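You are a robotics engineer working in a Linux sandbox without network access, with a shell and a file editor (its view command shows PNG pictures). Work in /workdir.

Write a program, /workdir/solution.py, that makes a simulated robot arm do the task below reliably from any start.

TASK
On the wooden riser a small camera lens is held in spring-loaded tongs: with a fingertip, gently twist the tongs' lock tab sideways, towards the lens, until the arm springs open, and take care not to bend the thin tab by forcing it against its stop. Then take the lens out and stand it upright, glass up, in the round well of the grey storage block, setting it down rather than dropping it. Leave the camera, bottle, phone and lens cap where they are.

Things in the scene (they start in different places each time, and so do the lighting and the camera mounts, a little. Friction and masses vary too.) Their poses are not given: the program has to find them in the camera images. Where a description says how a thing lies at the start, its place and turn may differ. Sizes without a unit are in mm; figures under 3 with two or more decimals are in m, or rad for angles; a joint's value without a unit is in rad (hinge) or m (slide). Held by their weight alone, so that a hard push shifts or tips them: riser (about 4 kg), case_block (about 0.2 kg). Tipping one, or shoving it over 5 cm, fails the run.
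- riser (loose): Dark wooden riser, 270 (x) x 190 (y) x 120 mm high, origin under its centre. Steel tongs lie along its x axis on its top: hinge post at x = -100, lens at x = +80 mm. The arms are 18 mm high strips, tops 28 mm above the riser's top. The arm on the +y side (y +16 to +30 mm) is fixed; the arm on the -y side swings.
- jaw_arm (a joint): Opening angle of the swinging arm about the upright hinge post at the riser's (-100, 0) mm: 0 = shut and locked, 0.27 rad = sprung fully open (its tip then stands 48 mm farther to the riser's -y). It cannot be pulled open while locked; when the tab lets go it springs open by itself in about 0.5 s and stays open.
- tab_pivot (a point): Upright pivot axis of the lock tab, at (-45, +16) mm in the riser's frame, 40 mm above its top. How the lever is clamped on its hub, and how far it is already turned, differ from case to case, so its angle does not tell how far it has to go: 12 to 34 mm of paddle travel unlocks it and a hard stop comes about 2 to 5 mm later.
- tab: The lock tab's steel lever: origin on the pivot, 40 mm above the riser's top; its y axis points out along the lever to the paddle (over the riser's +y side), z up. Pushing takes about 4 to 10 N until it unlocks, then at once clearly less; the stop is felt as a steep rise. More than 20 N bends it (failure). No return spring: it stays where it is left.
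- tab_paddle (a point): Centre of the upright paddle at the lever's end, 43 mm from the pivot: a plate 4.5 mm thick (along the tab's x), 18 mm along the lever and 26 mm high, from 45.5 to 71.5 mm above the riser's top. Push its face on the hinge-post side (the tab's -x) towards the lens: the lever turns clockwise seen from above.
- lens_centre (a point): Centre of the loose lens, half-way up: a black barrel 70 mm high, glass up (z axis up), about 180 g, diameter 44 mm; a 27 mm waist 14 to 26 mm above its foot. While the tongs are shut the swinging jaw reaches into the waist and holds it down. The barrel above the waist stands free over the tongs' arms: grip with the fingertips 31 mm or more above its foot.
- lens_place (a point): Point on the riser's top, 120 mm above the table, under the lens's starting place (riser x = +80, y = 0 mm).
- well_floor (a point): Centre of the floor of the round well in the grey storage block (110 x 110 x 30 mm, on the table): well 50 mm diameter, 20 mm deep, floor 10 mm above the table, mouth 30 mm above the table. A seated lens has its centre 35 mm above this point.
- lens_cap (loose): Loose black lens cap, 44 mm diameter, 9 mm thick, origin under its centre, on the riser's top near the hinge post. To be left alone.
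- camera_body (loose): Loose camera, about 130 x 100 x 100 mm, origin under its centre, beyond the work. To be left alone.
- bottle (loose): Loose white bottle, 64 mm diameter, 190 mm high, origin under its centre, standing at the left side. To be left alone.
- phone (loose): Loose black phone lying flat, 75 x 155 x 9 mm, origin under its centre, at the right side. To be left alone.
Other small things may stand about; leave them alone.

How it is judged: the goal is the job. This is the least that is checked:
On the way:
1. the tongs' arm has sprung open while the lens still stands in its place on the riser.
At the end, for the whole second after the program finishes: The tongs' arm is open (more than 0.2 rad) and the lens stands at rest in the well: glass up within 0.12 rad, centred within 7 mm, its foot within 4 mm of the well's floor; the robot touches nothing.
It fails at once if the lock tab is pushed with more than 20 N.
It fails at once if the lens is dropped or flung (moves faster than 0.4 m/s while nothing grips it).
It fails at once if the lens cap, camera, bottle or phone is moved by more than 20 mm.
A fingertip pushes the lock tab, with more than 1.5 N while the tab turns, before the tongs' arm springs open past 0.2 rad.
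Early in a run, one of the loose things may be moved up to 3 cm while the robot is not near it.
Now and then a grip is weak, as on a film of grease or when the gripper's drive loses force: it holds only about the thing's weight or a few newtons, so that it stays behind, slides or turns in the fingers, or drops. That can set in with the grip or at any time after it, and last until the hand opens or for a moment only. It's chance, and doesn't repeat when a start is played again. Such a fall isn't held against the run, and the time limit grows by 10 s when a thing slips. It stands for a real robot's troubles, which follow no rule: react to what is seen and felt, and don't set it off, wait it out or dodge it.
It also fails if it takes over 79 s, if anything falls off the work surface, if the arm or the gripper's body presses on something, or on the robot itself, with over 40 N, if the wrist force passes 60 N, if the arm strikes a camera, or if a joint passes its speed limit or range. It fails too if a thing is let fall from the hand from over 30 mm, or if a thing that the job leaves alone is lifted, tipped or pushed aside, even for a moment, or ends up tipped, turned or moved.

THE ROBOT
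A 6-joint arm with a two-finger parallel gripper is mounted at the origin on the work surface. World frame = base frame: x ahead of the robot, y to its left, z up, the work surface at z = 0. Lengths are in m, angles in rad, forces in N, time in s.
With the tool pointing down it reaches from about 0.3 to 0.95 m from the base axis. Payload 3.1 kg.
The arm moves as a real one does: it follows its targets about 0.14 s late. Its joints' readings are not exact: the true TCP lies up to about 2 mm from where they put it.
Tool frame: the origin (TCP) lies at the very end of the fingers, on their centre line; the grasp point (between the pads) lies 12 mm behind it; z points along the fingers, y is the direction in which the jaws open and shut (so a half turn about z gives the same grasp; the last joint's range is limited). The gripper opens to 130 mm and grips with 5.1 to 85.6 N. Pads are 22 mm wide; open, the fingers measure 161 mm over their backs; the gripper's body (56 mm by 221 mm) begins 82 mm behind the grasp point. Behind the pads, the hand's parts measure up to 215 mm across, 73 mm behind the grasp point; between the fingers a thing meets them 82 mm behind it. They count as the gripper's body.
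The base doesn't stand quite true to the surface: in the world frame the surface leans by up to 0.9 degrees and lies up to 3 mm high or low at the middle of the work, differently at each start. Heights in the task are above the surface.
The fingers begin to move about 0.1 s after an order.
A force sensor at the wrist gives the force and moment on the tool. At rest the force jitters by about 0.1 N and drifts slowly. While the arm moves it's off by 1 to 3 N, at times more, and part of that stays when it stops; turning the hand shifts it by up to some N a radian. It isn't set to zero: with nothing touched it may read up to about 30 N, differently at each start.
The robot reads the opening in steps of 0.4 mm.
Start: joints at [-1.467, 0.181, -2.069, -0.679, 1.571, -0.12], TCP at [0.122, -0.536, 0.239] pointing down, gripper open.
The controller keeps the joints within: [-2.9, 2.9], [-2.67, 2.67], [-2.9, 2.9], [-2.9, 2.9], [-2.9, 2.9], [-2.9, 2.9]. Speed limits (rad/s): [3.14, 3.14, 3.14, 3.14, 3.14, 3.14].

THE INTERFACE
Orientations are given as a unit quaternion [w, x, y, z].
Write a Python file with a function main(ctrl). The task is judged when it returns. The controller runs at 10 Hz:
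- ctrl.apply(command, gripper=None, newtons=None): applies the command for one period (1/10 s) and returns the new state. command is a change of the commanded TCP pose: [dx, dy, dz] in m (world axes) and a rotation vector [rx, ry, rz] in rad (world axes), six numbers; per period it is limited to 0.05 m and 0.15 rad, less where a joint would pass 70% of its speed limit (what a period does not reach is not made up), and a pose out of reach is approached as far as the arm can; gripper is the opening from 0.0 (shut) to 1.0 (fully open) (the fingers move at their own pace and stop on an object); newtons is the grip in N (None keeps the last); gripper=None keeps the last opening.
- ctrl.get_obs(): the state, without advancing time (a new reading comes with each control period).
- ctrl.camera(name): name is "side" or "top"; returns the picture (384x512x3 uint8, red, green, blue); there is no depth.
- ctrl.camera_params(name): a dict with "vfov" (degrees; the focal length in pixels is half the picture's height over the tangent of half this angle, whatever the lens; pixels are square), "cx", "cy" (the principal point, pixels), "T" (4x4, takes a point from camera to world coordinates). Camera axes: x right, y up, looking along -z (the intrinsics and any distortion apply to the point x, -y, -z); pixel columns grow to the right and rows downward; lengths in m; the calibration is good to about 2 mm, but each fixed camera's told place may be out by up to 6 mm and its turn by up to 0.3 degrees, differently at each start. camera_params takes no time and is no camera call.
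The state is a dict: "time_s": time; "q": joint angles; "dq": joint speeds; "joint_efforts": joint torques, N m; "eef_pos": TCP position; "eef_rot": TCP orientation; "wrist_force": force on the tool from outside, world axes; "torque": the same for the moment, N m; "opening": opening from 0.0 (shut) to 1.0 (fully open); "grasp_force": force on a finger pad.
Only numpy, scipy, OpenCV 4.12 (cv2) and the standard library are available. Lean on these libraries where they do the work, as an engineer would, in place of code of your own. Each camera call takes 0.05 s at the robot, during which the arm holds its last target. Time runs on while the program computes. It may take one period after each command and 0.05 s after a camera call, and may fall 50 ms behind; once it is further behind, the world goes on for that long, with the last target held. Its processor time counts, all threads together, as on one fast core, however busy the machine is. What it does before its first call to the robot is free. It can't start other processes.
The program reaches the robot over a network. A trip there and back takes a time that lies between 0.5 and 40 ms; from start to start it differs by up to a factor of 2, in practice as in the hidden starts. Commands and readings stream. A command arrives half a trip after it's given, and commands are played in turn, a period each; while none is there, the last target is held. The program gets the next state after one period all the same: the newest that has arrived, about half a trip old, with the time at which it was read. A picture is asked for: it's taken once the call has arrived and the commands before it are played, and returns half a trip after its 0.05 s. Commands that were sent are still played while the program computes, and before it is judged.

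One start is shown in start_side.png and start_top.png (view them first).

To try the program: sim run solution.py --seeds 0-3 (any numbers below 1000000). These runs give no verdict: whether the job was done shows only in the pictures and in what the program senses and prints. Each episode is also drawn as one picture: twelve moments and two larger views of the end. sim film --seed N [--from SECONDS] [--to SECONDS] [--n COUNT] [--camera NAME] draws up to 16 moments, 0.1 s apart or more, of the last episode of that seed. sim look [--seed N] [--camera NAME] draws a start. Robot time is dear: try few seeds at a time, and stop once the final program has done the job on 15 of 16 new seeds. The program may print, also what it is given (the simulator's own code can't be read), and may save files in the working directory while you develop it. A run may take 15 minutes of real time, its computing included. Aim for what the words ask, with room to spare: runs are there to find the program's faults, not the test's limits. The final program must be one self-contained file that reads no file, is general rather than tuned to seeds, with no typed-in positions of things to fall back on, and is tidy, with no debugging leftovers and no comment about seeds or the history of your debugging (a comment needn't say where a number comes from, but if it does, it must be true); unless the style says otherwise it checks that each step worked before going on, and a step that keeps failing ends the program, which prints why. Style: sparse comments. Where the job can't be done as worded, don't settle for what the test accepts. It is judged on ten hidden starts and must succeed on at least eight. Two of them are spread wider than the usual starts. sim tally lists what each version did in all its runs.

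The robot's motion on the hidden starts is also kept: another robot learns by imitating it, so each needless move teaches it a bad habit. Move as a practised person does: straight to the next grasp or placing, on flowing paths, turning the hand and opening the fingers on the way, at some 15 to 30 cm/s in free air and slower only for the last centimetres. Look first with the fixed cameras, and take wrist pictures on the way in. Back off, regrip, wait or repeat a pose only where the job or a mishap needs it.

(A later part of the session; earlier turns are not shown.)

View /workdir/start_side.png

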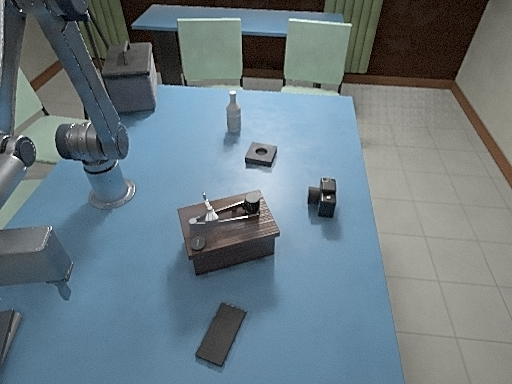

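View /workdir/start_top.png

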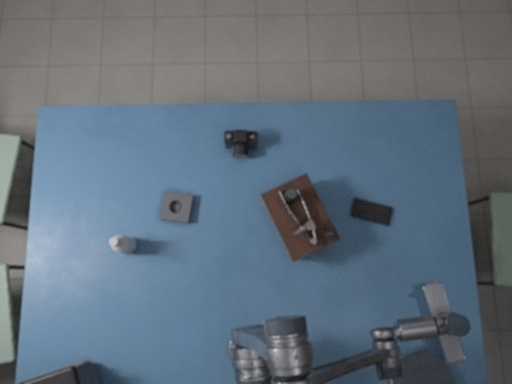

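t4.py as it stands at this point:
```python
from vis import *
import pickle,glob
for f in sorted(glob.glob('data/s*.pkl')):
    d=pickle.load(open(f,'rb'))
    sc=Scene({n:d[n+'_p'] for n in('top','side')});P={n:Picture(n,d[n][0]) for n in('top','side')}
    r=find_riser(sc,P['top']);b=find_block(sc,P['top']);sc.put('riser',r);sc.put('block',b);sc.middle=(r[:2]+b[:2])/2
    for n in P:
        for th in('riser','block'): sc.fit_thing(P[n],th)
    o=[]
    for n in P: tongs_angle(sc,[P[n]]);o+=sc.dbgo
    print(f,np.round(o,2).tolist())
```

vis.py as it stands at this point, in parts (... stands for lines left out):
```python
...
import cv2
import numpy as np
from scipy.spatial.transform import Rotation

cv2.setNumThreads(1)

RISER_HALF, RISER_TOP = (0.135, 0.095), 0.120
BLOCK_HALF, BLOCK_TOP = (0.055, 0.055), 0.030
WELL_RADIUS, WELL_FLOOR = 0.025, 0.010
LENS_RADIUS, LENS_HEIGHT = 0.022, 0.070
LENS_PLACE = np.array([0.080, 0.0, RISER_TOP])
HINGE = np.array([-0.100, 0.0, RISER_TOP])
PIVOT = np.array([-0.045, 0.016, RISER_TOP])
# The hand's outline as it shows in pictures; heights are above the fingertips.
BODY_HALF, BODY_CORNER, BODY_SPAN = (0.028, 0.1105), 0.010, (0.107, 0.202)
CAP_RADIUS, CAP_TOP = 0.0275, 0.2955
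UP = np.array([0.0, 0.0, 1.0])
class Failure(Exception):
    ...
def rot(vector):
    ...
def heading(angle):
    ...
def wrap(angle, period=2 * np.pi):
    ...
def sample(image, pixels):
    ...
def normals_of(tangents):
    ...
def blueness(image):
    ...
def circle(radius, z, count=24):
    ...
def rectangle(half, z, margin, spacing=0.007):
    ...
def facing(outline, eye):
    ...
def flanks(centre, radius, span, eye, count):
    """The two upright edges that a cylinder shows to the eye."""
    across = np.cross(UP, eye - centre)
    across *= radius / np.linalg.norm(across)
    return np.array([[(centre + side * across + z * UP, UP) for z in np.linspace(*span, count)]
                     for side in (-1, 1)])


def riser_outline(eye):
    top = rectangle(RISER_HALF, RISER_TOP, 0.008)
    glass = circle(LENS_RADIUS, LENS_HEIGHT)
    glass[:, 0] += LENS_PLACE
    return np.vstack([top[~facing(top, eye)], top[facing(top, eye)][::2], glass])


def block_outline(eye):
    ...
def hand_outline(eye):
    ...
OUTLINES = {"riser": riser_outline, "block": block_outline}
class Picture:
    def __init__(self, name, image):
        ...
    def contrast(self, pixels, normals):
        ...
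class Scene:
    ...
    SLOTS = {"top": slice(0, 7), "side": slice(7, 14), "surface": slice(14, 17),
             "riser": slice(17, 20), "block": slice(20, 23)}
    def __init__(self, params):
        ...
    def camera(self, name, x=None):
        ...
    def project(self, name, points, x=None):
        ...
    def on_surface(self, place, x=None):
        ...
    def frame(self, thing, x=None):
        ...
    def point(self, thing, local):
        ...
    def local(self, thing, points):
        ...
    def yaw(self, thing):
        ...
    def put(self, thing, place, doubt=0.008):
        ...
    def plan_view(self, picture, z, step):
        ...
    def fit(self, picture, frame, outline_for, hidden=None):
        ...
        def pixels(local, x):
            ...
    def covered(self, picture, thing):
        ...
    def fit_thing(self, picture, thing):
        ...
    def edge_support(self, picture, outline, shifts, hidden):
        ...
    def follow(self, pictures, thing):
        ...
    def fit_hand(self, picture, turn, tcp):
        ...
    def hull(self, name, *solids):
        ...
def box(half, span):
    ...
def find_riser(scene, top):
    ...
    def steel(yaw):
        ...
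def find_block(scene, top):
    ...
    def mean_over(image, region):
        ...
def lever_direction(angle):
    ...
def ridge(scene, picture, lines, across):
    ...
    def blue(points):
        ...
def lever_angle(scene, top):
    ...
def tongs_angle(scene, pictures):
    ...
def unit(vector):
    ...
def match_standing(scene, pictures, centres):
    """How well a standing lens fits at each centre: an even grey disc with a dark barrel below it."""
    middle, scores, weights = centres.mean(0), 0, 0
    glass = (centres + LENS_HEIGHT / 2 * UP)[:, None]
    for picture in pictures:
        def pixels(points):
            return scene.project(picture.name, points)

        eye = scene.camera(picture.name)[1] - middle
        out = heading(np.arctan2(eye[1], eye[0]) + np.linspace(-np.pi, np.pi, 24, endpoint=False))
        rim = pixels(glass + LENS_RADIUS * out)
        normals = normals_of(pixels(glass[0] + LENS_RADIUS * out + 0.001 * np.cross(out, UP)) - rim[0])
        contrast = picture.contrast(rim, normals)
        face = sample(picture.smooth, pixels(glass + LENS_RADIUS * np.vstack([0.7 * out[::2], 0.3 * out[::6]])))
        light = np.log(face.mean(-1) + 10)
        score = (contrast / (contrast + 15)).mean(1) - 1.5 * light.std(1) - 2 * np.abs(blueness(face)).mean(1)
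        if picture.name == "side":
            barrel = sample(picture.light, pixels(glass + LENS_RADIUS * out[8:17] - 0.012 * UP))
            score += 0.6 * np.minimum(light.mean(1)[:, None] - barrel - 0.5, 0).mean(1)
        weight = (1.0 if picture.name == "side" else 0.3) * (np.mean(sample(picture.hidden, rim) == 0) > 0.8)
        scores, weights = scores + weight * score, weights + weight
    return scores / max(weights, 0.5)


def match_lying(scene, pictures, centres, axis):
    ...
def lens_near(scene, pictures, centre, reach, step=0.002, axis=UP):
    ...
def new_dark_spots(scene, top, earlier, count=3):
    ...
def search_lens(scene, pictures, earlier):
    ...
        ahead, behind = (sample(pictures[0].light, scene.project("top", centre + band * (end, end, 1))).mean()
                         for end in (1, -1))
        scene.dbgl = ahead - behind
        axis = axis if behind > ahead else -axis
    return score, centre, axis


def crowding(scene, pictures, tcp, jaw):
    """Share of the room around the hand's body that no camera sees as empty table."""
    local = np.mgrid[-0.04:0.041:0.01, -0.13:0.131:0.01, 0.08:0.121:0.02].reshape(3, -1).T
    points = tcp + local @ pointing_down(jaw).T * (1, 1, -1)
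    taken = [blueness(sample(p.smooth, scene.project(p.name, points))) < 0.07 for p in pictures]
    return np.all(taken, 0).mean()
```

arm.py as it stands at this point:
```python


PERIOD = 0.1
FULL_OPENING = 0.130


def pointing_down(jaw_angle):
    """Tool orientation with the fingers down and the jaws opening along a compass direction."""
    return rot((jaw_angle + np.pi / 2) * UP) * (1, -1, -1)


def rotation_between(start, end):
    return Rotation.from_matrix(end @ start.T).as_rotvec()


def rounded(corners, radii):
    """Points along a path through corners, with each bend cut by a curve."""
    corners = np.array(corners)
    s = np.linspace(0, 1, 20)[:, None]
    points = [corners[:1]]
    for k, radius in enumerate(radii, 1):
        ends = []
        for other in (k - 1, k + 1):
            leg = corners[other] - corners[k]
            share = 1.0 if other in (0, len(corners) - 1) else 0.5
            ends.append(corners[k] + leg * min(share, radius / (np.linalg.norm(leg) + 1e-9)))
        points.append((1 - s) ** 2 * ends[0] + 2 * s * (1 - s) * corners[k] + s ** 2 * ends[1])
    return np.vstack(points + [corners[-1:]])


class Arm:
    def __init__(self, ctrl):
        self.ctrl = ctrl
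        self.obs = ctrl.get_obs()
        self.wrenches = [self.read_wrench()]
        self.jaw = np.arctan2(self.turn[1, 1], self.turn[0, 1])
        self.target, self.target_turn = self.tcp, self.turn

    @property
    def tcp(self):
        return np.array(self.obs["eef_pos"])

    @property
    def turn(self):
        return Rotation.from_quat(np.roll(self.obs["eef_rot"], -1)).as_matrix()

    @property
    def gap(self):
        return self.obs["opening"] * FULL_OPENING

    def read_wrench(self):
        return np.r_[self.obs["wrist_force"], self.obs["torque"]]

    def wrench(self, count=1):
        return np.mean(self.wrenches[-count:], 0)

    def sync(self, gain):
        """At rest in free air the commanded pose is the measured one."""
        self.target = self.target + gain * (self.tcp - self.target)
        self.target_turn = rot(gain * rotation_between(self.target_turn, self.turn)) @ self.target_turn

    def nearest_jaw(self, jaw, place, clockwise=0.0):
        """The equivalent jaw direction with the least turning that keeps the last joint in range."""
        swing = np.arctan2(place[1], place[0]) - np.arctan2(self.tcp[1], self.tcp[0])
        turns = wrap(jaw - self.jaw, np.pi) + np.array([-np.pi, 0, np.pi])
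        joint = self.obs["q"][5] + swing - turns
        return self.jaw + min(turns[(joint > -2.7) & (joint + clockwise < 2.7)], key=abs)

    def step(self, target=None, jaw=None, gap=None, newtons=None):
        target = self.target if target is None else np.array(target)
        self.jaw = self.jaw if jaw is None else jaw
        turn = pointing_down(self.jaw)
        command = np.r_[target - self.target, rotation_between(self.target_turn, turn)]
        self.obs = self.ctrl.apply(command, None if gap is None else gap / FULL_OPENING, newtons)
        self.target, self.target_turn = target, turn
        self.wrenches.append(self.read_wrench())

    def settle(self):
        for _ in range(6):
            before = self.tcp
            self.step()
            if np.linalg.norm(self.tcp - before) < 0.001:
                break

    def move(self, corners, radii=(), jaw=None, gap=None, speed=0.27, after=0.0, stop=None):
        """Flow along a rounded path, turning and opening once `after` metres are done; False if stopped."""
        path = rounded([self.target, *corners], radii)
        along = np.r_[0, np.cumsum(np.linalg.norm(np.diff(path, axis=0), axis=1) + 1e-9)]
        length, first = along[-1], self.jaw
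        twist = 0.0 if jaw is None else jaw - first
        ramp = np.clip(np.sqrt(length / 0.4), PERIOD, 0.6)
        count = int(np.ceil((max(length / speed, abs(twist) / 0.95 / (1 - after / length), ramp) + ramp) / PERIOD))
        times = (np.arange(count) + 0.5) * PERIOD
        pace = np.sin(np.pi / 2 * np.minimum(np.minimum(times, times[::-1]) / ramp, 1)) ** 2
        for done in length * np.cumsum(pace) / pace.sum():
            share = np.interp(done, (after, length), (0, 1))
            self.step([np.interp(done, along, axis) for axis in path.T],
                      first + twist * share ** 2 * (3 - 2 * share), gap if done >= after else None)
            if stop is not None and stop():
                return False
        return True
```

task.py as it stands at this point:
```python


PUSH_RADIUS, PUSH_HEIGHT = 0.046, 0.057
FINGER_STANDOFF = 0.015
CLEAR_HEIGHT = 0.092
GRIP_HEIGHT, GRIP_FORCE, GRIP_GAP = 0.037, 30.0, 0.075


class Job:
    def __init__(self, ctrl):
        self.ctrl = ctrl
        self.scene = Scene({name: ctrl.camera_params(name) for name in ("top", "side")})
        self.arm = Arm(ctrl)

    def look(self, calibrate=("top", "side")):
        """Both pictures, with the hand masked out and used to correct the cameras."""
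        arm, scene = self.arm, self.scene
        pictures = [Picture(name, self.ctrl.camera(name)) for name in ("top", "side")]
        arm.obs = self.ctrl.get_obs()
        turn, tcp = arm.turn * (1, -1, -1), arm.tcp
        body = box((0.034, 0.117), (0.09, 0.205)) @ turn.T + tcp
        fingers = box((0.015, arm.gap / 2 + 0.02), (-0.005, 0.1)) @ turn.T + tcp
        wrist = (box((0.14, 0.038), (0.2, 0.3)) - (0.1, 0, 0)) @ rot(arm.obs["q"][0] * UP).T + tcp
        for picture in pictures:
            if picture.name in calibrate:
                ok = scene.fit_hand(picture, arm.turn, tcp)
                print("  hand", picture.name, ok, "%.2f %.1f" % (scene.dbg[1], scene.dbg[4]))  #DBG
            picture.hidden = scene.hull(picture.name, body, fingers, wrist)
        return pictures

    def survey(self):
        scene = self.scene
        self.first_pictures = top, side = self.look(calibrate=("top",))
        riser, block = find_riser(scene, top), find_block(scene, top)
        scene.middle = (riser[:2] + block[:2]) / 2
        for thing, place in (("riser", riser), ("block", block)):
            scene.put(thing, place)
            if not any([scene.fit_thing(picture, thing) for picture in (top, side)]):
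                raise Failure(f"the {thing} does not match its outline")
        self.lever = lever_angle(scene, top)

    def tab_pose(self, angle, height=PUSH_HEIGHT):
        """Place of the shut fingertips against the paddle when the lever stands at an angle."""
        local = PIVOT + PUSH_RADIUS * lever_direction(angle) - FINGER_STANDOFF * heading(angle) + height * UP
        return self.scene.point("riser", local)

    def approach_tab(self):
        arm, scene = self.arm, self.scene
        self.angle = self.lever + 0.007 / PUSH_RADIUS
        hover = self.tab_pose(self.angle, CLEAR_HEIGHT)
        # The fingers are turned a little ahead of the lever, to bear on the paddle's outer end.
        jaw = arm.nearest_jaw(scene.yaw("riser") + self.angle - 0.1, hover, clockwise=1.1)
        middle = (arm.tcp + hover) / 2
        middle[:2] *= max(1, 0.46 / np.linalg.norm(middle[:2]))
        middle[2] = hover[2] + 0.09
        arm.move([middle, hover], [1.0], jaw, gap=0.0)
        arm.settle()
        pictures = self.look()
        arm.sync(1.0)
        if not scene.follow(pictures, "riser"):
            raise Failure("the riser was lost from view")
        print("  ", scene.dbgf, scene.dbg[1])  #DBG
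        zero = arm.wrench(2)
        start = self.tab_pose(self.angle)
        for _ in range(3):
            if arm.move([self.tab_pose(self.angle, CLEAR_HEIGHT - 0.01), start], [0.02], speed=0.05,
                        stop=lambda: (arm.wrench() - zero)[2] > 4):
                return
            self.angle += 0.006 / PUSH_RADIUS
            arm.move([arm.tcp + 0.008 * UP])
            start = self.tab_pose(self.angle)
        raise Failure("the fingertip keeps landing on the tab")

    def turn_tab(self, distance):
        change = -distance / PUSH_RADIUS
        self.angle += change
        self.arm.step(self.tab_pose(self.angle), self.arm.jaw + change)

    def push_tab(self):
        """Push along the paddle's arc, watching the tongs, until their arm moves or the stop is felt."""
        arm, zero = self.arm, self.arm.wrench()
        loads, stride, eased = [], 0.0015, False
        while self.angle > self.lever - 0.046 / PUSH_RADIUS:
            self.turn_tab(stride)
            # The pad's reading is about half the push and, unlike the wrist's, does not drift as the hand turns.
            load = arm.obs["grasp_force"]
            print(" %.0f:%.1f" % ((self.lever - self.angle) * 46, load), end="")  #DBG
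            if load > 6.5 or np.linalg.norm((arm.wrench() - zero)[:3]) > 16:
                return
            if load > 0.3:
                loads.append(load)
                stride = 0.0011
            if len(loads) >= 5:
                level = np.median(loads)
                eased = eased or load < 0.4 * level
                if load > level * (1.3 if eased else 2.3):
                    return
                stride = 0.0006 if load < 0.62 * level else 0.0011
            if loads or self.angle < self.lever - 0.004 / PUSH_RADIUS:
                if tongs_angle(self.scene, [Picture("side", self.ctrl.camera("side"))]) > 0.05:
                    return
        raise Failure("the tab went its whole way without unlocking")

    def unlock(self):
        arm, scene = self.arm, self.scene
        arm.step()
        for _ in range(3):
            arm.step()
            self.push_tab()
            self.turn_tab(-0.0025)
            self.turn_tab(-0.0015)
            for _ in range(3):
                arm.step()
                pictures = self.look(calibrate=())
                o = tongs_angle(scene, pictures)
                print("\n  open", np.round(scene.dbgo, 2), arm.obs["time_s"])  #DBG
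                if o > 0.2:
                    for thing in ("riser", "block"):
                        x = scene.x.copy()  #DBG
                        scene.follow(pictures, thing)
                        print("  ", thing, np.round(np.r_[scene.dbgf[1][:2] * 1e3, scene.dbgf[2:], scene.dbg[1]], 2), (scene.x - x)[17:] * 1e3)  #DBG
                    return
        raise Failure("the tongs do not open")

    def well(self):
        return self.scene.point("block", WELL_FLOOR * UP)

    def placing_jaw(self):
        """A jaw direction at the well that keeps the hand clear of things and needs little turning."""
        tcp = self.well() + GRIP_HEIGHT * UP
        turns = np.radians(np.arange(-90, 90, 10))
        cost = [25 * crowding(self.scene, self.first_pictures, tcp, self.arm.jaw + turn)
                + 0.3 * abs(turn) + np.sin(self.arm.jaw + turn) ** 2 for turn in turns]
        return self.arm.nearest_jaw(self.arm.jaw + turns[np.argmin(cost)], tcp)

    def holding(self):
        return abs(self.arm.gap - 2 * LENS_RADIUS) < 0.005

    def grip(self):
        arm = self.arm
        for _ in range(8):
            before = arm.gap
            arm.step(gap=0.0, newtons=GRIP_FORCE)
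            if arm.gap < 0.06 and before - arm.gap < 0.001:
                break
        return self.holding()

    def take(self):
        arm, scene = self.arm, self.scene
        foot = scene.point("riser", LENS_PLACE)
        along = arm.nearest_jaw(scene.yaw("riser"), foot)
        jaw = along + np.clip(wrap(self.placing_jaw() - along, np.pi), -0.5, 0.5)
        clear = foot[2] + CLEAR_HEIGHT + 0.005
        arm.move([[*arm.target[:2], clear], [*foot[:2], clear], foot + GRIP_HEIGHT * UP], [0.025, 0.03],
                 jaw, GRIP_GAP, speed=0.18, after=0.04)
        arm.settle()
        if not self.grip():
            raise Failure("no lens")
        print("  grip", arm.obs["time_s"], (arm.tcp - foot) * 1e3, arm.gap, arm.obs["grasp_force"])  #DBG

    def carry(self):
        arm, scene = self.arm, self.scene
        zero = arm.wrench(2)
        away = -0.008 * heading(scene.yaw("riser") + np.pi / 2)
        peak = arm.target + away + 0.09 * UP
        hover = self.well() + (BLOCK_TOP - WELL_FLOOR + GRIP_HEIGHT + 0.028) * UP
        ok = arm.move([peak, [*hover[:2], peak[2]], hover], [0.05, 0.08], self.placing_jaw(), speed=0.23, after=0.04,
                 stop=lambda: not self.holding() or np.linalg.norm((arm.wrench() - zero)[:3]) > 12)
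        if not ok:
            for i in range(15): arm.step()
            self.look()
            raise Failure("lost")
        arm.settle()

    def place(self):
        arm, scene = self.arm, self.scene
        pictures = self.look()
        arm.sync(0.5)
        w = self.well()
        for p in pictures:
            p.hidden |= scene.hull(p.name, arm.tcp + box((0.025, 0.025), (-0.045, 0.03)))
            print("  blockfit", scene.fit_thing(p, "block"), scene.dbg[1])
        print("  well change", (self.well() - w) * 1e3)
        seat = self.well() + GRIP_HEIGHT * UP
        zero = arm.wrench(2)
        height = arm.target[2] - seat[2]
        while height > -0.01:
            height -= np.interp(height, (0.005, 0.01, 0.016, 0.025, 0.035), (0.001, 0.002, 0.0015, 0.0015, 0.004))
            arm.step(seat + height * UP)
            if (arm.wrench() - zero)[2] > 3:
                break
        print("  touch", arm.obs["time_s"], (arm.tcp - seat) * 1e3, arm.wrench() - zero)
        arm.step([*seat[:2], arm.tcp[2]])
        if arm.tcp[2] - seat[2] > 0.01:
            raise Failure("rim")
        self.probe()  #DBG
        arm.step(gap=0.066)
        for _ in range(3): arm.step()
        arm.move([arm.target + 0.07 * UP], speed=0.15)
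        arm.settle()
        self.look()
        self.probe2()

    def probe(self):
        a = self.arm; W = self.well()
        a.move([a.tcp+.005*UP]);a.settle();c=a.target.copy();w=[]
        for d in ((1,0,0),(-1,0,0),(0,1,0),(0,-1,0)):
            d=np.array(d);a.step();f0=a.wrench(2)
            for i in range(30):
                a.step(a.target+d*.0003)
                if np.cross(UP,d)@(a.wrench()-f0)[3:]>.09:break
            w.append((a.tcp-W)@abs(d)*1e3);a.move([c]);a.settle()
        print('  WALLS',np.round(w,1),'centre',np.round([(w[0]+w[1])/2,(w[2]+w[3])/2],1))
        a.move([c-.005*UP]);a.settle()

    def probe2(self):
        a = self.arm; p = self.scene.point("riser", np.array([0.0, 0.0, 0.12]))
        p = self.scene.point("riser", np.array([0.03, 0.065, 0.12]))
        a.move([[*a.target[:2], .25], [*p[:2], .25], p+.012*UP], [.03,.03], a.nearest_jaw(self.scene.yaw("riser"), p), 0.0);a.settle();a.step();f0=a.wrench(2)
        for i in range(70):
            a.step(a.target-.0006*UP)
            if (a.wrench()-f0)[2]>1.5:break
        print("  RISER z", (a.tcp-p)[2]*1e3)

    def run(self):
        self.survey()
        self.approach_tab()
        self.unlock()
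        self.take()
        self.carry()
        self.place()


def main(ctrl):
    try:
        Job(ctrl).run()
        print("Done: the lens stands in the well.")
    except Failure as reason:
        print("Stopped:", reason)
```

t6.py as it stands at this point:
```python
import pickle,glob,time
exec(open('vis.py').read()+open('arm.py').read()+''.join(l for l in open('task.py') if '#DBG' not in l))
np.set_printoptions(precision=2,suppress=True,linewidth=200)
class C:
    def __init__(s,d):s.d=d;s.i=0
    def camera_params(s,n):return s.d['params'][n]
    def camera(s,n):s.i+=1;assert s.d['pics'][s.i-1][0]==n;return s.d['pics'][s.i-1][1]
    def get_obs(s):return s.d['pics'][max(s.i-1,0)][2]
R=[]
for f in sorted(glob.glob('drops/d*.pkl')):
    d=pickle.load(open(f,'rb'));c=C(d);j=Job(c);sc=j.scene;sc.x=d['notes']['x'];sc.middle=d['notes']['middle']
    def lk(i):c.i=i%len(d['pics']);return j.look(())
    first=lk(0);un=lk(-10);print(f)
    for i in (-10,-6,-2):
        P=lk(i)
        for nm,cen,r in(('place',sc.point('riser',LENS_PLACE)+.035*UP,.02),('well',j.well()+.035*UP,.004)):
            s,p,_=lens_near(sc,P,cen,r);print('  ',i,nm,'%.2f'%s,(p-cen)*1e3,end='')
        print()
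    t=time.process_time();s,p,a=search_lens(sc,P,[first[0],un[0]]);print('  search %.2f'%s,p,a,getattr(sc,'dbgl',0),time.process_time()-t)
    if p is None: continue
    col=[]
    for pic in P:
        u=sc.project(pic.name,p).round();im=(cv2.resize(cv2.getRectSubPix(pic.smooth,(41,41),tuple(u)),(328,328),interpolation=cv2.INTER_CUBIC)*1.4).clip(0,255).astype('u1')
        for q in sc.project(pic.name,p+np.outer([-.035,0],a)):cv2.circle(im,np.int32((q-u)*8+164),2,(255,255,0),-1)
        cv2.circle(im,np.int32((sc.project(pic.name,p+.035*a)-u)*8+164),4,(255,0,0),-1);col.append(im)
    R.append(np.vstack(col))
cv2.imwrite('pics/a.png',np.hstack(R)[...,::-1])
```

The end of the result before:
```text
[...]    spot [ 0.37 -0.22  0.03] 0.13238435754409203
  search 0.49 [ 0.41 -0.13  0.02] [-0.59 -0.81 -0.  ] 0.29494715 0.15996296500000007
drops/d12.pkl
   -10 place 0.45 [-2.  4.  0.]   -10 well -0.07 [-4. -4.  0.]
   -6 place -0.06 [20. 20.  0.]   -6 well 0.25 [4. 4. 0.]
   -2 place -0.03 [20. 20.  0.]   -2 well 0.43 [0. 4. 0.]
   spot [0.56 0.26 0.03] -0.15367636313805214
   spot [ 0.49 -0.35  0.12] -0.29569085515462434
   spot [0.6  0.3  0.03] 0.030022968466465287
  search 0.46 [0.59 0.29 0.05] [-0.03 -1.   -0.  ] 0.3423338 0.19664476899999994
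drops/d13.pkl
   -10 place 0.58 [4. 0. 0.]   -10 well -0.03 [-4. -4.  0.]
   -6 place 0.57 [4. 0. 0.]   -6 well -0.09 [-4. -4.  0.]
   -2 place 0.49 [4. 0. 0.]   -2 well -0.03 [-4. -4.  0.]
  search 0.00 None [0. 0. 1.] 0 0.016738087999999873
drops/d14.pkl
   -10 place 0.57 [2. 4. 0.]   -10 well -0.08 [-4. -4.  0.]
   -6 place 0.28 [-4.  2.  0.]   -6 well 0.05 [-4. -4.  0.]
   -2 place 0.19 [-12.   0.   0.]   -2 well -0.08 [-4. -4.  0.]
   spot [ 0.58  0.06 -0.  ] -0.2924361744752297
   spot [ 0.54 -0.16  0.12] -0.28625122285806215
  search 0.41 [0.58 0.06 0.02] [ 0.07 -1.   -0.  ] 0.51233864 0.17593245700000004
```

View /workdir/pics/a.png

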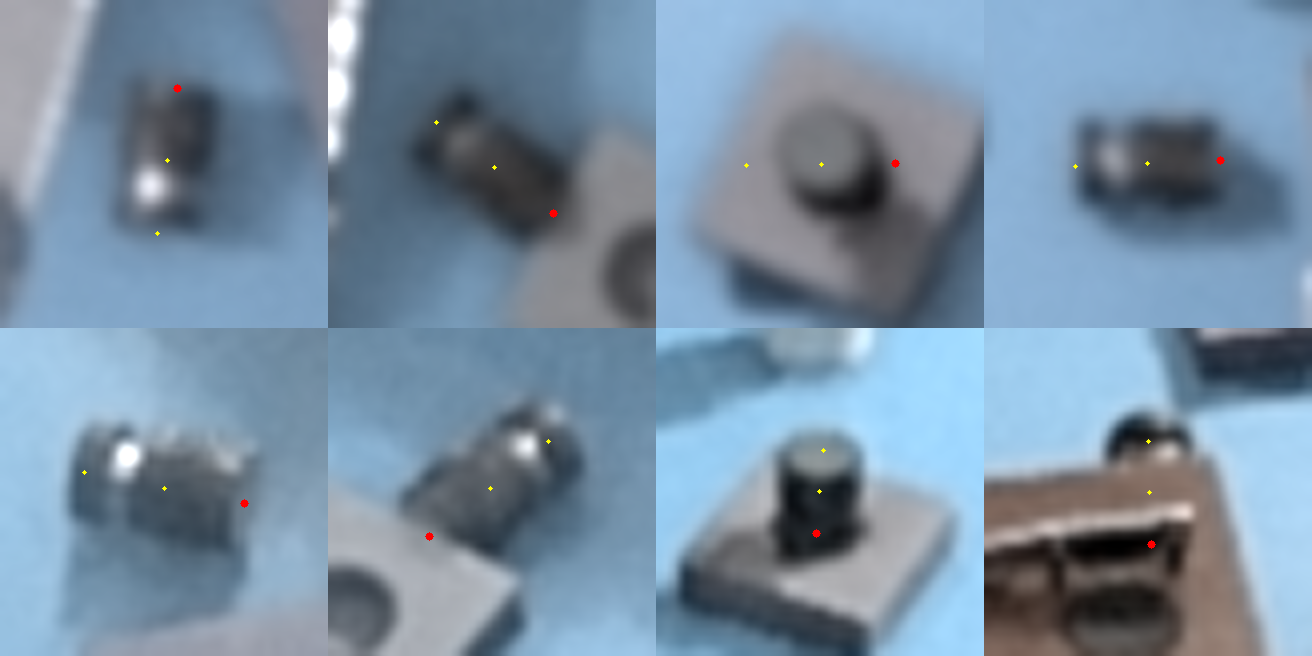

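```bash
cd /workdir; cat > t7.py <<'E'
import vis
from vis import *
import pickle,glob
np.set_printoptions(precision=2,suppress=True,linewidth=200)
S=[]
for f in sorted(glob.glob('data/s*.pkl')):
    d=pickle.load(open(f,'rb'))
    sc=Scene({n:d[n+'_p'] for n in('top','side')});P={n:Picture(n,d[n][0]) for n in('top','side')}
    r=find_riser(sc,P['top']);b=find_block(sc,P['top']);sc.put('riser',r);sc.put('block',b);sc.middle=(r[:2]+b[:2])/2
    for n in P:
        for th in('riser','block'): sc.fit_thing(P[n],th)
    S.append((sc,P))
for r in (.018,.019,.02,.021,.022):
  vis.LENS_RADIUS=r
  for n in('top','side'):
    o=[]
    for sc,P in S:
        c=sc.point('riser',LENS_PLACE)+.035*UP;s,p,_=lens_near(sc,[P[n]],c,.006,.0005);o.append([s,*(p-c)[:2]*1e3])
    print(r,n,np.mean(o,0),np.std(o,0),np.min(o,0)[0])
E
python3 t7.py
```

```text
0.018 top [0.32 1.31 0.42] [0.02 0.9  1.11] 0.27298836708068847
0.018 side [0.64 0.39 1.22] [0.05 2.01 1.61] 0.570898175239563
0.019 top [0.31 1.11 0.47] [0.02 0.92 1.24] 0.2631966590881348
0.019 side [0.65 0.81 1.47] [0.05 1.71 1.39] 0.5746721029281616
0.02 top [0.3  1.06 0.42] [0.03 1.09 1.28] 0.2385901093482971
0.02 side [0.65 0.58 1.58] [0.06 1.94 1.63] 0.5591526627540588
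0.021 top [0.28 0.86 0.19] [0.03 1.22 1.11] 0.22508674263954162
0.021 side [0.63 0.72 1.75] [0.08 1.94 1.47] 0.5124719142913818
0.022 top [0.25 0.97 0.53] [0.03 1.22 0.95] 0.19986628890037536
0.022 side [0.6  0.58 2.06] [0.09 1.58 1.58] 0.4749601483345032
```

```bash
cd /workdir; python3 - <<'E'
s=open('vis.py').read()
s=s.replace("LENS_RADIUS, LENS_HEIGHT = 0.022, 0.070","LENS_RADIUS, GLASS_RADIUS, LENS_HEIGHT = 0.022, 0.020, 0.070")
s=s.replace("circle(LENS_RADIUS, LENS_HEIGHT)","circle(GLASS_RADIUS, LENS_HEIGHT)")
s=s.replace("rim = pixels(glass + LENS_RADIUS * out)","rim = pixels(glass + GLASS_RADIUS * out)").replace("glass[0] + LENS_RADIUS * out","glass[0] + GLASS_RADIUS * out").replace("glass + LENS_RADIUS * np.vstack","glass + GLASS_RADIUS * np.vstack")
s=s[:s.index('def crowding')]+'''def crowding(scene, pictures, tcp, turn):
    """Share of the room around the hand's body that is taken, or that no camera sees as empty table."""
    points = tcp + np.mgrid[-0.036:0.037:0.012, -0.12:0.121:0.01, -0.2:-0.079:0.02].reshape(3, -1).T @ turn.T
    taken = np.all([blueness(sample(p.smooth, scene.project(p.name, points))) < 0.07 for p in pictures], 0)
    for thing, half, top in (("riser", RISER_HALF, 0.15), ("block", BLOCK_HALF, BLOCK_TOP)):
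        over = np.all(np.abs(scene.local(thing, points)[:, :2]) < half, 1)
        taken[over] = points[over, 2] < top
    return np.mean(taken & (points[:, 2] < 0.195))
'''
s=s.replace("def riser_outline(eye):","def riser_outline(eye, with_lens=True):") if False else s
open('vis.py','w').write(s)

s=open('arm.py').read()
s=s.replace('''def pointing_down(jaw_angle):
    """Tool orientation with the fingers down and the jaws opening along a compass direction."""
    return rot((jaw_angle + np.pi / 2) * UP) * (1, -1, -1)''','''def hand_turn(jaw, tilt=0.0):
    """Fingers down, jaws opening along the compass direction `jaw`, then tilted about that direction."""
    return rot((jaw + np.pi / 2) * UP) * (1, -1, -1) @ rot([0, tilt, 0])''')
s=s.replace("self.jaw = np.arctan2(self.turn[1, 1], self.turn[0, 1])","self.jaw, self.tilt = np.arctan2(self.turn[1, 1], self.turn[0, 1]), 0.0")
i=s.index('    def nearest_jaw');j=s.index('    def settle')
s=s[:i]+'''    def middle_jaw(self, place):
        """The jaw direction at a place for which the last joint is at the middle of its range."""
        return self.jaw + self.obs["q"][5] + azimuth(place) - azimuth(self.tcp)

    def nearest_jaw(self, jaw, place, clockwise=0.0):
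        """The equivalent jaw direction with the least turning that keeps the last joint in range."""
        options = self.jaw + wrap(jaw - self.jaw, np.pi) + np.array([-np.pi, 0, np.pi])
        joint = self.middle_jaw(place) - options
        return min(options[(joint > -2.7) & (joint + clockwise < 2.7)], key=lambda option: abs(option - self.jaw))

    def step(self, target=None, gap=None, newtons=None):
        target = self.target if target is None else np.array(target)
        turn = hand_turn(self.jaw, self.tilt)
        command = np.r_[target - self.target, rotation_between(self.target_turn, turn)]
        self.obs = self.ctrl.apply(command, None if gap is None else gap / FULL_OPENING, newtons)
        self.target, self.target_turn = target, turn
        self.wrenches.append(self.read_wrench())

    def hold(self, count):
        for _ in range(count):
            self.step()

    def open(self, gap):
        for _ in range(6):
            self.step(gap=gap)
            if self.gap > gap - 0.008:
                break

    def bump(self, newtons):
        """A stop test that trips when the wrist force departs from what it is now."""
        zero = self.wrench(2)
        return lambda: np.linalg.norm((self.wrench() - zero)[:3]) > newtons

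'''+s[j:]
i=s.index('    def move')
s=s[:i]+'''    def move(self, corners, radii=(), jaw=None, tilt=None, gap=None, speed=0.27, span=(0.0, 0.0), stop=None):
        """Flow along a rounded path; False if stopped. The hand turns and opens clear of the two `span` end stretches."""
        path = rounded([self.target, *corners], radii)
        along = np.r_[0, np.cumsum(np.linalg.norm(np.diff(path, axis=0), axis=1) + 1e-9)]
        length = along[-1]
        window = min(span[0], 0.4 * length), length - min(span[1], 0.4 * length)
        first = np.array([self.jaw, self.tilt])
        twist = np.array([self.jaw if jaw is None else jaw, self.tilt if tilt is None else tilt]) - first
        turning = np.linalg.norm(twist * (1, 1.5)) / 0.95 * length / np.ptp(window)
        ramp = np.clip(np.sqrt(length / 0.4), PERIOD, 0.6)
        times = np.arange(PERIOD / 2, max(length / speed, turning, ramp) + ramp + PERIOD / 2, PERIOD)
        pace = np.sin(np.pi / 2 * np.minimum(np.minimum(times, times[::-1]) / ramp, 1)) ** 2
        for done in length * np.cumsum(pace) / pace.sum():
            share = np.interp(done, window, (0, 1))
            self.jaw, self.tilt = first + twist * share ** 2 * (3 - 2 * share)
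            self.step([np.interp(done, along, axis) for axis in path.T], gap if share > 0 else None)
            if stop is not None and stop():
                return False
        return True
'''
s=s.replace('def rotation_between','def azimuth(place):\n    return np.arctan2(place[1], place[0])\n\n\ndef rotation_between')
open('arm.py','w').write(s)
E
cat > task.py <<'E'


PUSH_RADIUS, PUSH_HEIGHT = 0.046, 0.056
FINGER_STANDOFF = 0.015
CLEAR_HEIGHT = 0.092
GRIP_HEIGHT, GRIP_FORCE, GRIP_GAP = 0.036, 30.0, 0.075
SENSOR_TO_FOOT = 0.26
STANDING_SCORE, LYING_SCORE = 0.42, 0.33


class Job:
    def __init__(self, ctrl):
        self.ctrl = ctrl
        self.scene = Scene({name: ctrl.camera_params(name) for name in ("top", "side")})
        self.arm = Arm(ctrl)
        self.earlier = []
        self.lever = self.angle = None

    def look(self, calibrate=()):
        """Both pictures with the hand masked out; the cameras named in `calibrate` are corrected by it."""
        arm, scene = self.arm, self.scene
        pictures = [Picture(name, self.ctrl.camera(name)) for name in ("top", "side")]
        arm.obs = self.ctrl.get_obs()
        finger = box((0.012, 0.007), (-0.003, 0.1))
        parts = [box((0.034, 0.117), (0.09, 0.207))] + [finger + (0, s * (arm.gap / 2 + 0.009), 0) for s in (-1, 1)]
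        solids = [arm.tcp + part @ (arm.turn * (1, -1, -1)).T for part in parts]
        solids.append(arm.tcp + (box((0.14, 0.038), (0.2, 0.3)) - (0.1, 0, 0)) @ rot(arm.obs["q"][0] * UP).T)
        for picture in pictures:
            if picture.name in calibrate:
                scene.fit_hand(picture, arm.turn, arm.tcp)
            picture.hidden = scene.hull(picture.name, *solids)
        self.ctrl.notes[len(self.ctrl.pics)] = scene.x.copy(), scene.cov.copy(), scene.middle  #DBG
        return pictures

    def lens_place(self):
        return self.scene.point("riser", LENS_PLACE)

    def well(self):
        return self.scene.point("block", WELL_FLOOR * UP)

    def clear_of_riser(self, place):
        return np.array([place[0], place[1], self.lens_place()[2] + CLEAR_HEIGHT + 0.005])

    def survey(self):
        scene = self.scene
        pictures = self.look(calibrate=["top"])
        places = {"riser": find_riser(scene, pictures[0]), "block": find_block(scene, pictures[0])}
        scene.middle = (places["riser"][:2] + places["block"][:2]) / 2
        for thing, place in places.items():
            scene.put(thing, place)
            if not any([scene.fit_thing(picture, thing) for picture in pictures]):
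                raise Failure(f"the {thing} does not match its outline")
        self.lever = lever_angle(scene, pictures[0])
        self.earlier.append(pictures)

    def tab_pose(self, height=PUSH_HEIGHT):
        """Place of the shut fingertips against the paddle, for the lever at self.angle."""
        local = PIVOT + PUSH_RADIUS * lever_direction(self.angle) - FINGER_STANDOFF * heading(self.angle)
        return self.scene.point("riser", local + height * UP)

    def approach_tab(self):
        arm, scene = self.arm, self.scene
        self.angle = self.lever + 0.006 / PUSH_RADIUS
        hover = self.tab_pose(CLEAR_HEIGHT)
        # The fingers are turned a little ahead of the lever, to bear on the paddle's outer end.
        jaw = arm.nearest_jaw(scene.yaw("riser") + self.angle - 0.1, hover, clockwise=1.15)
        middle = (arm.tcp + hover) / 2
        middle[:2] *= max(1, 0.46 / np.linalg.norm(middle[:2]))
        middle[2] = hover[2] + 0.09
        arm.move([middle, hover], [1.0], jaw, gap=0.0)
        arm.settle()
        pictures = self.look(calibrate=["top", "side"])
        arm.sync(1.0)
        if not scene.follow(pictures, "riser"):
            raise Failure("the riser was lost from view")
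        print("  riser", scene.dbgf[1] * 1e3, round(scene.dbg[1], 2), "lever %.0f" % np.degrees(self.lever))  #DBG
        for _ in range(3):
            if arm.move([self.tab_pose(CLEAR_HEIGHT - 0.008), self.tab_pose()], [0.02], speed=0.06, stop=arm.bump(4)):
                return
            arm.step(arm.tcp + 0.003 * UP)
            arm.move([self.tab_pose(CLEAR_HEIGHT - 0.008)])
            self.angle += 0.006 / PUSH_RADIUS
        raise Failure("the fingertip keeps landing on the tab")

    def turn_tab(self, distance):
        self.angle -= distance / PUSH_RADIUS
        self.arm.jaw -= distance / PUSH_RADIUS
        self.arm.step(self.tab_pose())

    def push_tab(self):
        """Push along the paddle's arc, watching the tongs, until their arm moves or the stop is felt."""
        arm, too_hard = self.arm, self.arm.bump(16)
        loads, stride, eased = [], 0.0015, False
        while (travel := (self.lever - self.angle) * PUSH_RADIUS) < 0.047:
            self.turn_tab(stride)
            # The pad's reading is about half the push and, unlike the wrist's, does not drift as the hand turns.
            load = arm.obs["grasp_force"]
            print(" %.0f:%.1f" % ((self.lever - self.angle) * 46, load), end="")  #DBG
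            if load > 6.5 or too_hard():
                return
            if load > 0.3:
                loads.append(load)
                stride = 0.0011
            if len(loads) >= 5:
                level = np.median(loads)
                eased = eased or load < 0.4 * level
                if load > level * (1.3 if eased else 2.3):
                    return
                stride = 0.0006 if load < 0.62 * level else 0.0011
            if travel > 0.005 and tongs_angle(self.scene, [Picture("side", self.ctrl.camera("side"))]) > 0.05:
                return
        raise Failure("the tab went its whole way without unlocking")

    def unlock(self):
        arm, scene = self.arm, self.scene
        arm.step()
        for _ in range(3):
            self.push_tab()
            self.turn_tab(-0.0025)
            self.turn_tab(-0.0015)
            for _ in range(3):
                arm.step()
                pictures = self.look()
                o = tongs_angle(scene, pictures); print("\n  open", np.round(scene.dbgo, 2), arm.obs["time_s"])  #DBG
                if tongs_angle(scene, pictures) > 0.2:
                    scene.follow(pictures, "riser")
                    ok = scene.follow(pictures, "block"); print("  block", ok, np.round(np.r_[scene.dbgf[1][:2] * 1e3, scene.dbgf[2:]], 2))  #DBG
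                    scene.follow(pictures, "block")  #REL
                    self.earlier.append(pictures)
                    return
        raise Failure("the tongs do not open")

    def roomy_jaw(self, foot):
        """A jaw direction that keeps the hand clear of things and the lens in view, with little turning."""
        tcp, now = foot + GRIP_HEIGHT * UP, self.arm.jaw

        def cost(jaw):
            return (150 * crowding(self.scene, self.earlier[0], tcp, hand_turn(jaw))
                    + 0.4 * abs(jaw - now) + np.sin(jaw) ** 2)

        return self.arm.nearest_jaw(min(now + np.radians(np.arange(-90, 90, 10)), key=cost), tcp)

    def holding(self):
        return abs(self.arm.gap - 2 * LENS_RADIUS) < 0.005

    def grip(self):
        arm = self.arm
        for _ in range(8):
            before = arm.gap
            arm.step(gap=0.0, newtons=GRIP_FORCE)
            if arm.gap < 0.055 and abs(before - arm.gap) < 0.001:
                break
        print("  grip", arm.obs["time_s"], round(arm.gap, 4), round(arm.obs["grasp_force"]))  #DBG
        return self.holding()

    def take(self, foot):
        arm = self.arm
        if np.linalg.norm(foot - self.lens_place()) < 0.04:
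            along = self.scene.yaw("riser")
            jaw = arm.nearest_jaw(along + np.clip(wrap(self.roomy_jaw(self.well()) - along, np.pi), -0.6, 0.6), foot)
        else:
            jaw = self.roomy_jaw(foot)
        corners, radii = [self.clear_of_riser(foot), foot + GRIP_HEIGHT * UP], [0.03]
        if arm.target[2] < corners[0][2] - 0.005:
            corners, radii = [self.clear_of_riser(arm.target), *corners], [0.025, *radii]
        if not arm.move(corners, radii, jaw, 0.0, GRIP_GAP, speed=0.19, span=(0.035, 0.03), stop=arm.bump(10)):
            arm.step(arm.tcp + 0.005 * UP)
            return False
        arm.settle()
        return self.grip()

    def set_down(self, lowest):
        """Lower the held lens until it stands; `lowest` is the TCP's place at which to give up."""
        arm, landed = self.arm, self.arm.bump(4)
        arm.move([lowest], speed=0.025, stop=landed)
        arm.step([*arm.target[:2], arm.tcp[2]])
        arm.open(0.064)

    def carry(self):
        """Lift the lens and bring it over the well; False if it is lost on the way."""
        arm = self.arm
        start = arm.target
        away = -0.008 * heading(self.scene.yaw("riser") + np.pi / 2)
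        peak = self.clear_of_riser(start + away) + (GRIP_HEIGHT - 0.007) * UP
        hover = self.well() + (BLOCK_TOP - WELL_FLOOR + GRIP_HEIGHT + 0.028) * UP
        jaw = self.roomy_jaw(self.well())
        for _ in range(3):
            blocked = arm.bump(12)

            def trouble():
                weak = arm.obs["grasp_force"] < 0.6 * GRIP_FORCE
                near_start = np.linalg.norm(arm.tcp - start) < 0.02
                if weak and not near_start:
                    arm.newtons = 2 * GRIP_FORCE
                return not self.holding() or blocked() or (weak and near_start)

            if arm.move([peak, [*hover[:2], peak[2]], hover], [0.05, 0.08], jaw, speed=0.23, span=(0.04, 0.02), stop=trouble):
                arm.settle()
                return self.holding()
            print("  trouble", arm.obs["time_s"], (arm.tcp - start) * 1e3, arm.gap, arm.obs["grasp_force"], blocked())  #DBG
            if not self.holding():
                return False
            if np.linalg.norm(arm.tcp - start) > 0.025:
                arm.move([arm.tcp + 0.02 * UP])
                raise Failure("the lens ran into something on its way")
            arm.step(arm.tcp)
            self.set_down(start)
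            arm.move([start])
            if not self.grip():
                return False
        raise Failure("the lens cannot be lifted")

    def foot_depth(self, pictures, assumed):
        """How far the held lens's foot is below the fingertips, where the picture shows it."""
        depths = np.arange(0.005, 0.068, 0.001)
        scores = match_standing(self.scene, pictures, self.arm.tcp + (LENS_HEIGHT / 2 - depths)[:, None] * UP)
        seen = depths[scores.argmax()]
        print("  depth", seen, round(scores.max(), 2))  #DBG
        return seen if scores.max() > STANDING_SCORE and abs(seen - assumed) > 0.005 else assumed

    def lower(self, seat):
        """Go down until something is felt, slowest at the well's mouth and floor; the wrench before it."""
        arm = self.arm
        zero, height = arm.wrench(2), arm.target[2] - seat[2]
        while height > -0.008 and self.holding():
            height -= np.interp(height, (0.003, 0.010, 0.017, 0.025, 0.036), (0.001, 0.003, 0.0018, 0.0018, 0.005))
            arm.step(seat + height * UP)
            if (arm.wrench() - zero)[2] > 2.8:
                break
        print("  touch", arm.obs["time_s"], (arm.tcp - seat) * 1e3, arm.wrench() - zero)  #DBG
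        arm.step([*seat[:2], arm.tcp[2]])

    def feel_rim(self):
        """Press on the rim and lift off: the pressure's centre lies on the side away from the well."""
        arm = self.arm
        arm.hold(2)
        arm.step(arm.target - 0.0007 * UP)
        arm.hold(5)
        pressed = arm.wrench(4)
        arm.step(arm.target + 0.004 * UP)
        arm.hold(6)
        fx, fy, fz, mx, my, _ = pressed - arm.wrench(3)
        print("  rim", pressed - arm.wrench(3), np.array([-my - SENSOR_TO_FOOT * fx, mx - SENSOR_TO_FOOT * fy]) / fz * 1e3)  #DBG
        return unit(np.array([my + SENSOR_TO_FOOT * fx, SENSOR_TO_FOOT * fy - mx, 0]))

    def place(self):
        """Stand the held lens in the well and let go; False if it is lost first."""
        arm, scene = self.arm, self.scene
        pictures = self.look(calibrate=["top", "side"])
        arm.sync(0.5)
        depth = self.foot_depth(pictures, GRIP_HEIGHT)
        for picture in pictures:
            picture.hidden |= scene.hull(picture.name, arm.tcp + box((0.024, 0.024), (-depth, LENS_HEIGHT - depth)))
        w = self.well()  #DBG
        scene.follow(pictures, "block")
        print("  block", np.round(np.r_[scene.dbgf[1][:2] * 1e3, scene.dbgf[2:]], 2), (self.well() - w) * 1e3)  #DBG
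        aim = self.well()
        aim = aim + OFFSET  #DBG
        for _ in range(6):
            self.lower(aim + depth * UP)
            if not self.holding():
                return False
            if abs(arm.tcp[2] - depth - aim[2]) > 0.006:
                depth = self.foot_depth(self.look(), depth)
            if arm.tcp[2] - depth - aim[2] < 0.009:
                arm.open(0.066)
                arm.move([arm.target + 0.075 * UP], speed=0.15)
                return True
            aim = aim + 0.003 * self.feel_rim()
            arm.move([[*aim[:2], arm.target[2]]])
            arm.hold(2)
        raise Failure("the lens does not go into the well")

    def in_well(self, pictures):
        s = lens_near(self.scene, pictures, self.well() + LENS_HEIGHT / 2 * UP, 0.006); print("  in well %.2f" % s[0], (s[1] - self.well()) * 1e3)  #DBG
        return lens_near(self.scene, pictures, self.well() + LENS_HEIGHT / 2 * UP, 0.006)[0]

    def find_lens(self):
        """Centre and axis of a lens that has got away; None if it stands in the well."""
        arm, scene = self.arm, self.scene
        arm.move([np.maximum(arm.target, self.clear_of_riser(arm.target))], gap=GRIP_GAP)
        for aside in (False, True):
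            if aside:
                bearing = min(azimuth(self.lens_place()), azimuth(self.well())) - 0.55
                vantage = 0.4 * heading(bearing) + 0.3 * UP
                arm.move([vantage], jaw=arm.jaw + bearing - azimuth(arm.target), tilt=0.0)
            arm.settle()
            pictures = self.look()
            scene.follow(pictures, "block")
            if self.in_well(pictures) > STANDING_SCORE:
                return None
            score, centre, axis = lens_near(scene, pictures, self.lens_place() + LENS_HEIGHT / 2 * UP, 0.024)
            print("  at place %.2f" % score, (centre - self.lens_place()) * 1e3)  #DBG
            if score > STANDING_SCORE:
                return centre, axis
        score, centre, axis = search_lens(scene, pictures, [top for top, _ in self.earlier])
        print("  search %.2f" % score, centre, axis)  #DBG
        if score < LYING_SCORE:
            raise Failure("the lens has dropped and cannot be found")
        return centre, axis

    def stand_up(self, centre, axis):
        """Pick a lying lens with the hand leaning over its glass end, and stand it on the riser again."""
        arm, scene = self.arm, self.scene
        middle = arm.middle_jaw(centre)
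        jaw = middle + wrap(azimuth(axis) + np.pi / 2 - middle, np.pi)
        side = np.sign(np.sin(jaw - azimuth(axis)))
        held = centre + 0.017 * axis + 0.002 * UP
        for lean in np.radians([45, 37, 30]):
            turn = hand_turn(jaw, side * lean)
            tcp = held + 0.012 * turn[:, 2]
            print("  crowding", crowding(scene, self.earlier[0], tcp, turn))  #DBG
            # Leaning far towards the base would bring the arm's wrist down to the table.
            if -lean * (axis @ unit(centre)) < 0.55 and crowding(scene, self.earlier[0], tcp, turn) < 0.015:
                break
        else:
            raise Failure("the lens lies where the hand has no room to stand it up")
        before = tcp - 0.05 * turn[:, 2]
        arm.move([self.clear_of_riser(before) + 0.03 * UP, before], [0.06], jaw, side * lean, 0.068, span=(0, 0.12))
        arm.settle()
        if not arm.move([tcp], speed=0.05, stop=arm.bump(6)):
            arm.move([before])
            raise Failure("something is in the way of the fallen lens")
        arm.settle()
        if not self.grip():
            return False

        foot = scene.point("riser", LENS_PLACE + (0.005, -0.012, 0))
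        leaning = max(azimuth(foot), scene.yaw("riser")) - 1.0
        middle += azimuth(foot) - azimuth(centre)
        jaw, tilt = middle + wrap(leaning - side * np.pi / 2 - middle), side * (lean - np.pi / 2)
        fingers = hand_turn(jaw, tilt)[:, 2]
        tcp = foot + (LENS_HEIGHT / 2 + 0.017) * UP + 0.012 * fingers
        high = self.clear_of_riser(tcp)[2] + 0.05
        if not arm.move([[*arm.target[:2], high], [*tcp[:2], high], tcp + 0.012 * UP], [0.04, 0.03], jaw, tilt,
                        speed=0.2, span=(0.15, 0.05), stop=lambda: not self.holding()):
            return False
        arm.settle()
        print("  put", (arm.tcp - tcp) * 1e3, arm.obs["q"])  #DBG
        self.set_down(tcp - 0.008 * UP)
        arm.move([arm.target - 0.04 * fingers, self.clear_of_riser(foot - 0.03 * fingers) + 0.01 * UP], [0.03],
                 arm.jaw, 0.0, span=(0.04, 0))
        return True

    def run(self):
        self.survey()
        self.approach_tab()
        self.unlock()
        centre, axis = self.lens_place() + LENS_HEIGHT / 2 * UP, UP
        for _ in range(5):
            if not axis[2]:
                self.stand_up(centre, axis)
            elif self.take(centre - LENS_HEIGHT / 2 * UP) and self.carry() and self.place():
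                self.arm.settle()
                if self.in_well(self.look()) > 0.3:
                    return
            found = self.find_lens()
            if found is None:
                return
            centre, axis = found
        raise Failure("the lens keeps getting away")


def main(ctrl):
    try:
        Job(ctrl).run()
        print("Done: the lens stands in the well.")
    except Failure as reason:
        print("Stopped:", reason)
E
python3 - <<'E'
s=open('/workdir/arm.py').read()
s=s.replace("def step(self, target=None, gap=None, newtons=None):","def step(self, target=None, gap=None):").replace("gap / FULL_OPENING, newtons)","gap / FULL_OPENING, self.newtons)").replace("        self.target, self.target_turn = self.tcp, self.turn\n","        self.target, self.target_turn = self.tcp, self.turn\n        self.newtons = None\n",1)
open('/workdir/arm.py','w').write(s)
s=open('/workdir/task.py').read()
s=s.replace("""        for _ in range(8):
            before = arm.gap
            arm.step(gap=0.0, newtons=GRIP_FORCE)""","""        arm.newtons = GRIP_FORCE
        for _ in range(8):
            before = arm.gap
            arm.step(gap=0.0)""")
open('/workdir/task.py','w').write(s)
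E
cat > mk.sh <<'E'
cat vis.py arm.py task.py rec.py devmain.py | grep -v '#REL' > dev.py; echo "OFFSET=np.zeros(3)" >> dev.py
E
sh mk.sh; sim run dev.py --seeds 15-18 | grep -v drawn
```

```text
seed 15: ran (22.77 s, 0.05 s of it while the program computed)
  peaks (forces smoothed over 0.04 s; joint_speed as a share of its limit): {'wrist_N': 7.99, 'joint_speed': 0.52}
  printed:
      riser [0. 0. 0.] 0.92 lever 8
     -4:0.0 -3:0.0 -1:0.0 0:0.0 2:0.0 3:0.0 5:1.9 6:2.1 7:2.0 8:1.7 9:2.3 10:2.8 11:2.7 12:2.6 13:2.5 14:2.3 16:2.3 17:2.2 18:2.1 19:2.1 20:2.4 21:3.0 22:3.0 23:2.9 24:2.8 25:2.7 26:2.5 28:2.3 29:2.3 30:1.1 30:0.0
      open [ 0.25  5.51 75.83] 10.7667
      block True [ 21.    15.     0.43   0.2  184.  ]
      grip 13.6667 0.0422 30
      depth 0.005 0.0
      block [ 0.    0.    0.37  0.37 76.  ] [ 0.01 -0.11 -0.15]
      touch 19.7167 [ 0.31 -0.19 -3.66] [-1.18  1.54  5.72  0.25  0.32 -0.01]
      in well 0.56 [ 0.  0. 35.]
    Done: the lens stands in the well.
    /workdir/data/r_0.2042_-0.0410.pkl
seed 16: ran (18.8 s, 0.14 s of it while the program computed)
  peaks (forces smoothed over 0.04 s; joint_speed as a share of its limit): {'wrist_N': 6.08, 'joint_speed': 0.27}
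  printed:
      riser [0. 0. 0.] 0.92 lever 1
     -4:0.0 -3:0.0 -1:0.0 0:0.2 2:2.6 3:2.4 4:2.2 5:2.1 6:1.9 7:1.9 8:2.7 9:2.6 10:2.4 11:2.3 13:2.1 14:2.0 15:1.8 16:1.7 17:0.4 18:0.0
      open [  0.26   5.65 142.9 ] 8.0833
      block True [ -9.   -15.     0.42   0.18 131.  ]
      grip 10.55 0.0422 30
      depth 0.005 0.0
      block [ 0.    0.    0.35  0.35 56.  ] [-0.17  0.04  0.02]
      touch 15.7167 [0.38 0.59 2.04] [-1.67  0.1   4.42  0.03  0.32  0.01]
      in well 0.60 [ 0.  4. 35.]
    Done: the lens stands in the well.
    /workdir/data/r_0.2163_-0.0368.pkl
seed 17: ran (22.75 s, 0.1 s of it while the program computed)
  peaks (forces smoothed over 0.04 s; joint_speed as a share of its limit): {'wrist_N': 6.62, 'joint_speed': 0.49}
  printed:
      riser [0. 0. 0.] 0.87 lever 5
     -4:0.0 -3:0.0 -1:0.0 0:0.0 2:1.2 3:2.0 4:1.8 5:2.1 6:2.6 7:2.6 8:2.2 9:2.1 10:2.0 11:1.9 13:1.7 14:1.5 15:1.6 16:1.9 17:2.4 18:2.3 19:2.1 20:2.0 21:1.2 22:2.0 23:2.0 24:2.0 25:2.0 26:1.8 27:0.0
      open [ 0.26  5.11 32.95] 10.025
      block True [  0.   -18.     0.43   0.24 184.  ]
      grip 12.975 0.0422 30
      depth 0.005 0.0
      block [ 0.    0.    0.47  0.47 74.  ] [ 0.11 -0.17 -0.12]
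      touch 19.7083 [ 0.37 -0.31 -2.83] [ 0.1  -0.34  3.36 -0.01  0.03  0.  ]
      in well 0.61 [ 0. -4. 35.]
    Done: the lens stands in the well.
    /workdir/data/r_0.2337_-0.0336.pkl
seed 18: ran (19.76 s, 0.06 s of it while the program computed)
  peaks (forces smoothed over 0.04 s; joint_speed as a share of its limit): {'wrist_N': 12.55, 'joint_speed': 0.3}
  printed:
      riser [0. 0. 0.] 0.91 lever 6
     -4:0.0 -3:0.0 -1:0.0 0:0.0 2:1.3 3:2.9 4:2.7 5:2.5 6:2.4 7:2.2 8:1.8 9:1.8 10:2.3 11:2.7 13:2.5 14:2.4 15:2.2 16:2.0 17:1.8 18:1.7 19:1.6 20:1.2 21:0.0
      open [  0.26   3.66 119.47] 8.3083
      block True [  3.    30.     0.46   0.29 117.  ]
      grip 10.8083 0.0422 30
      depth 0.005 0.0
      block [-3.    0.    0.4   0.39 94.  ] [-0.66  0.2   0.24]
      touch 16.675 [ 0.27  0.12 -0.82] [-2.6  -0.32  7.23 -0.14  0.53 -0.01]
      in well 0.57 [-2.  4. 35.]
    Done: the lens stands in the well.
    /workdir/data/r_0.2003_-0.0465.pkl
4 run
```

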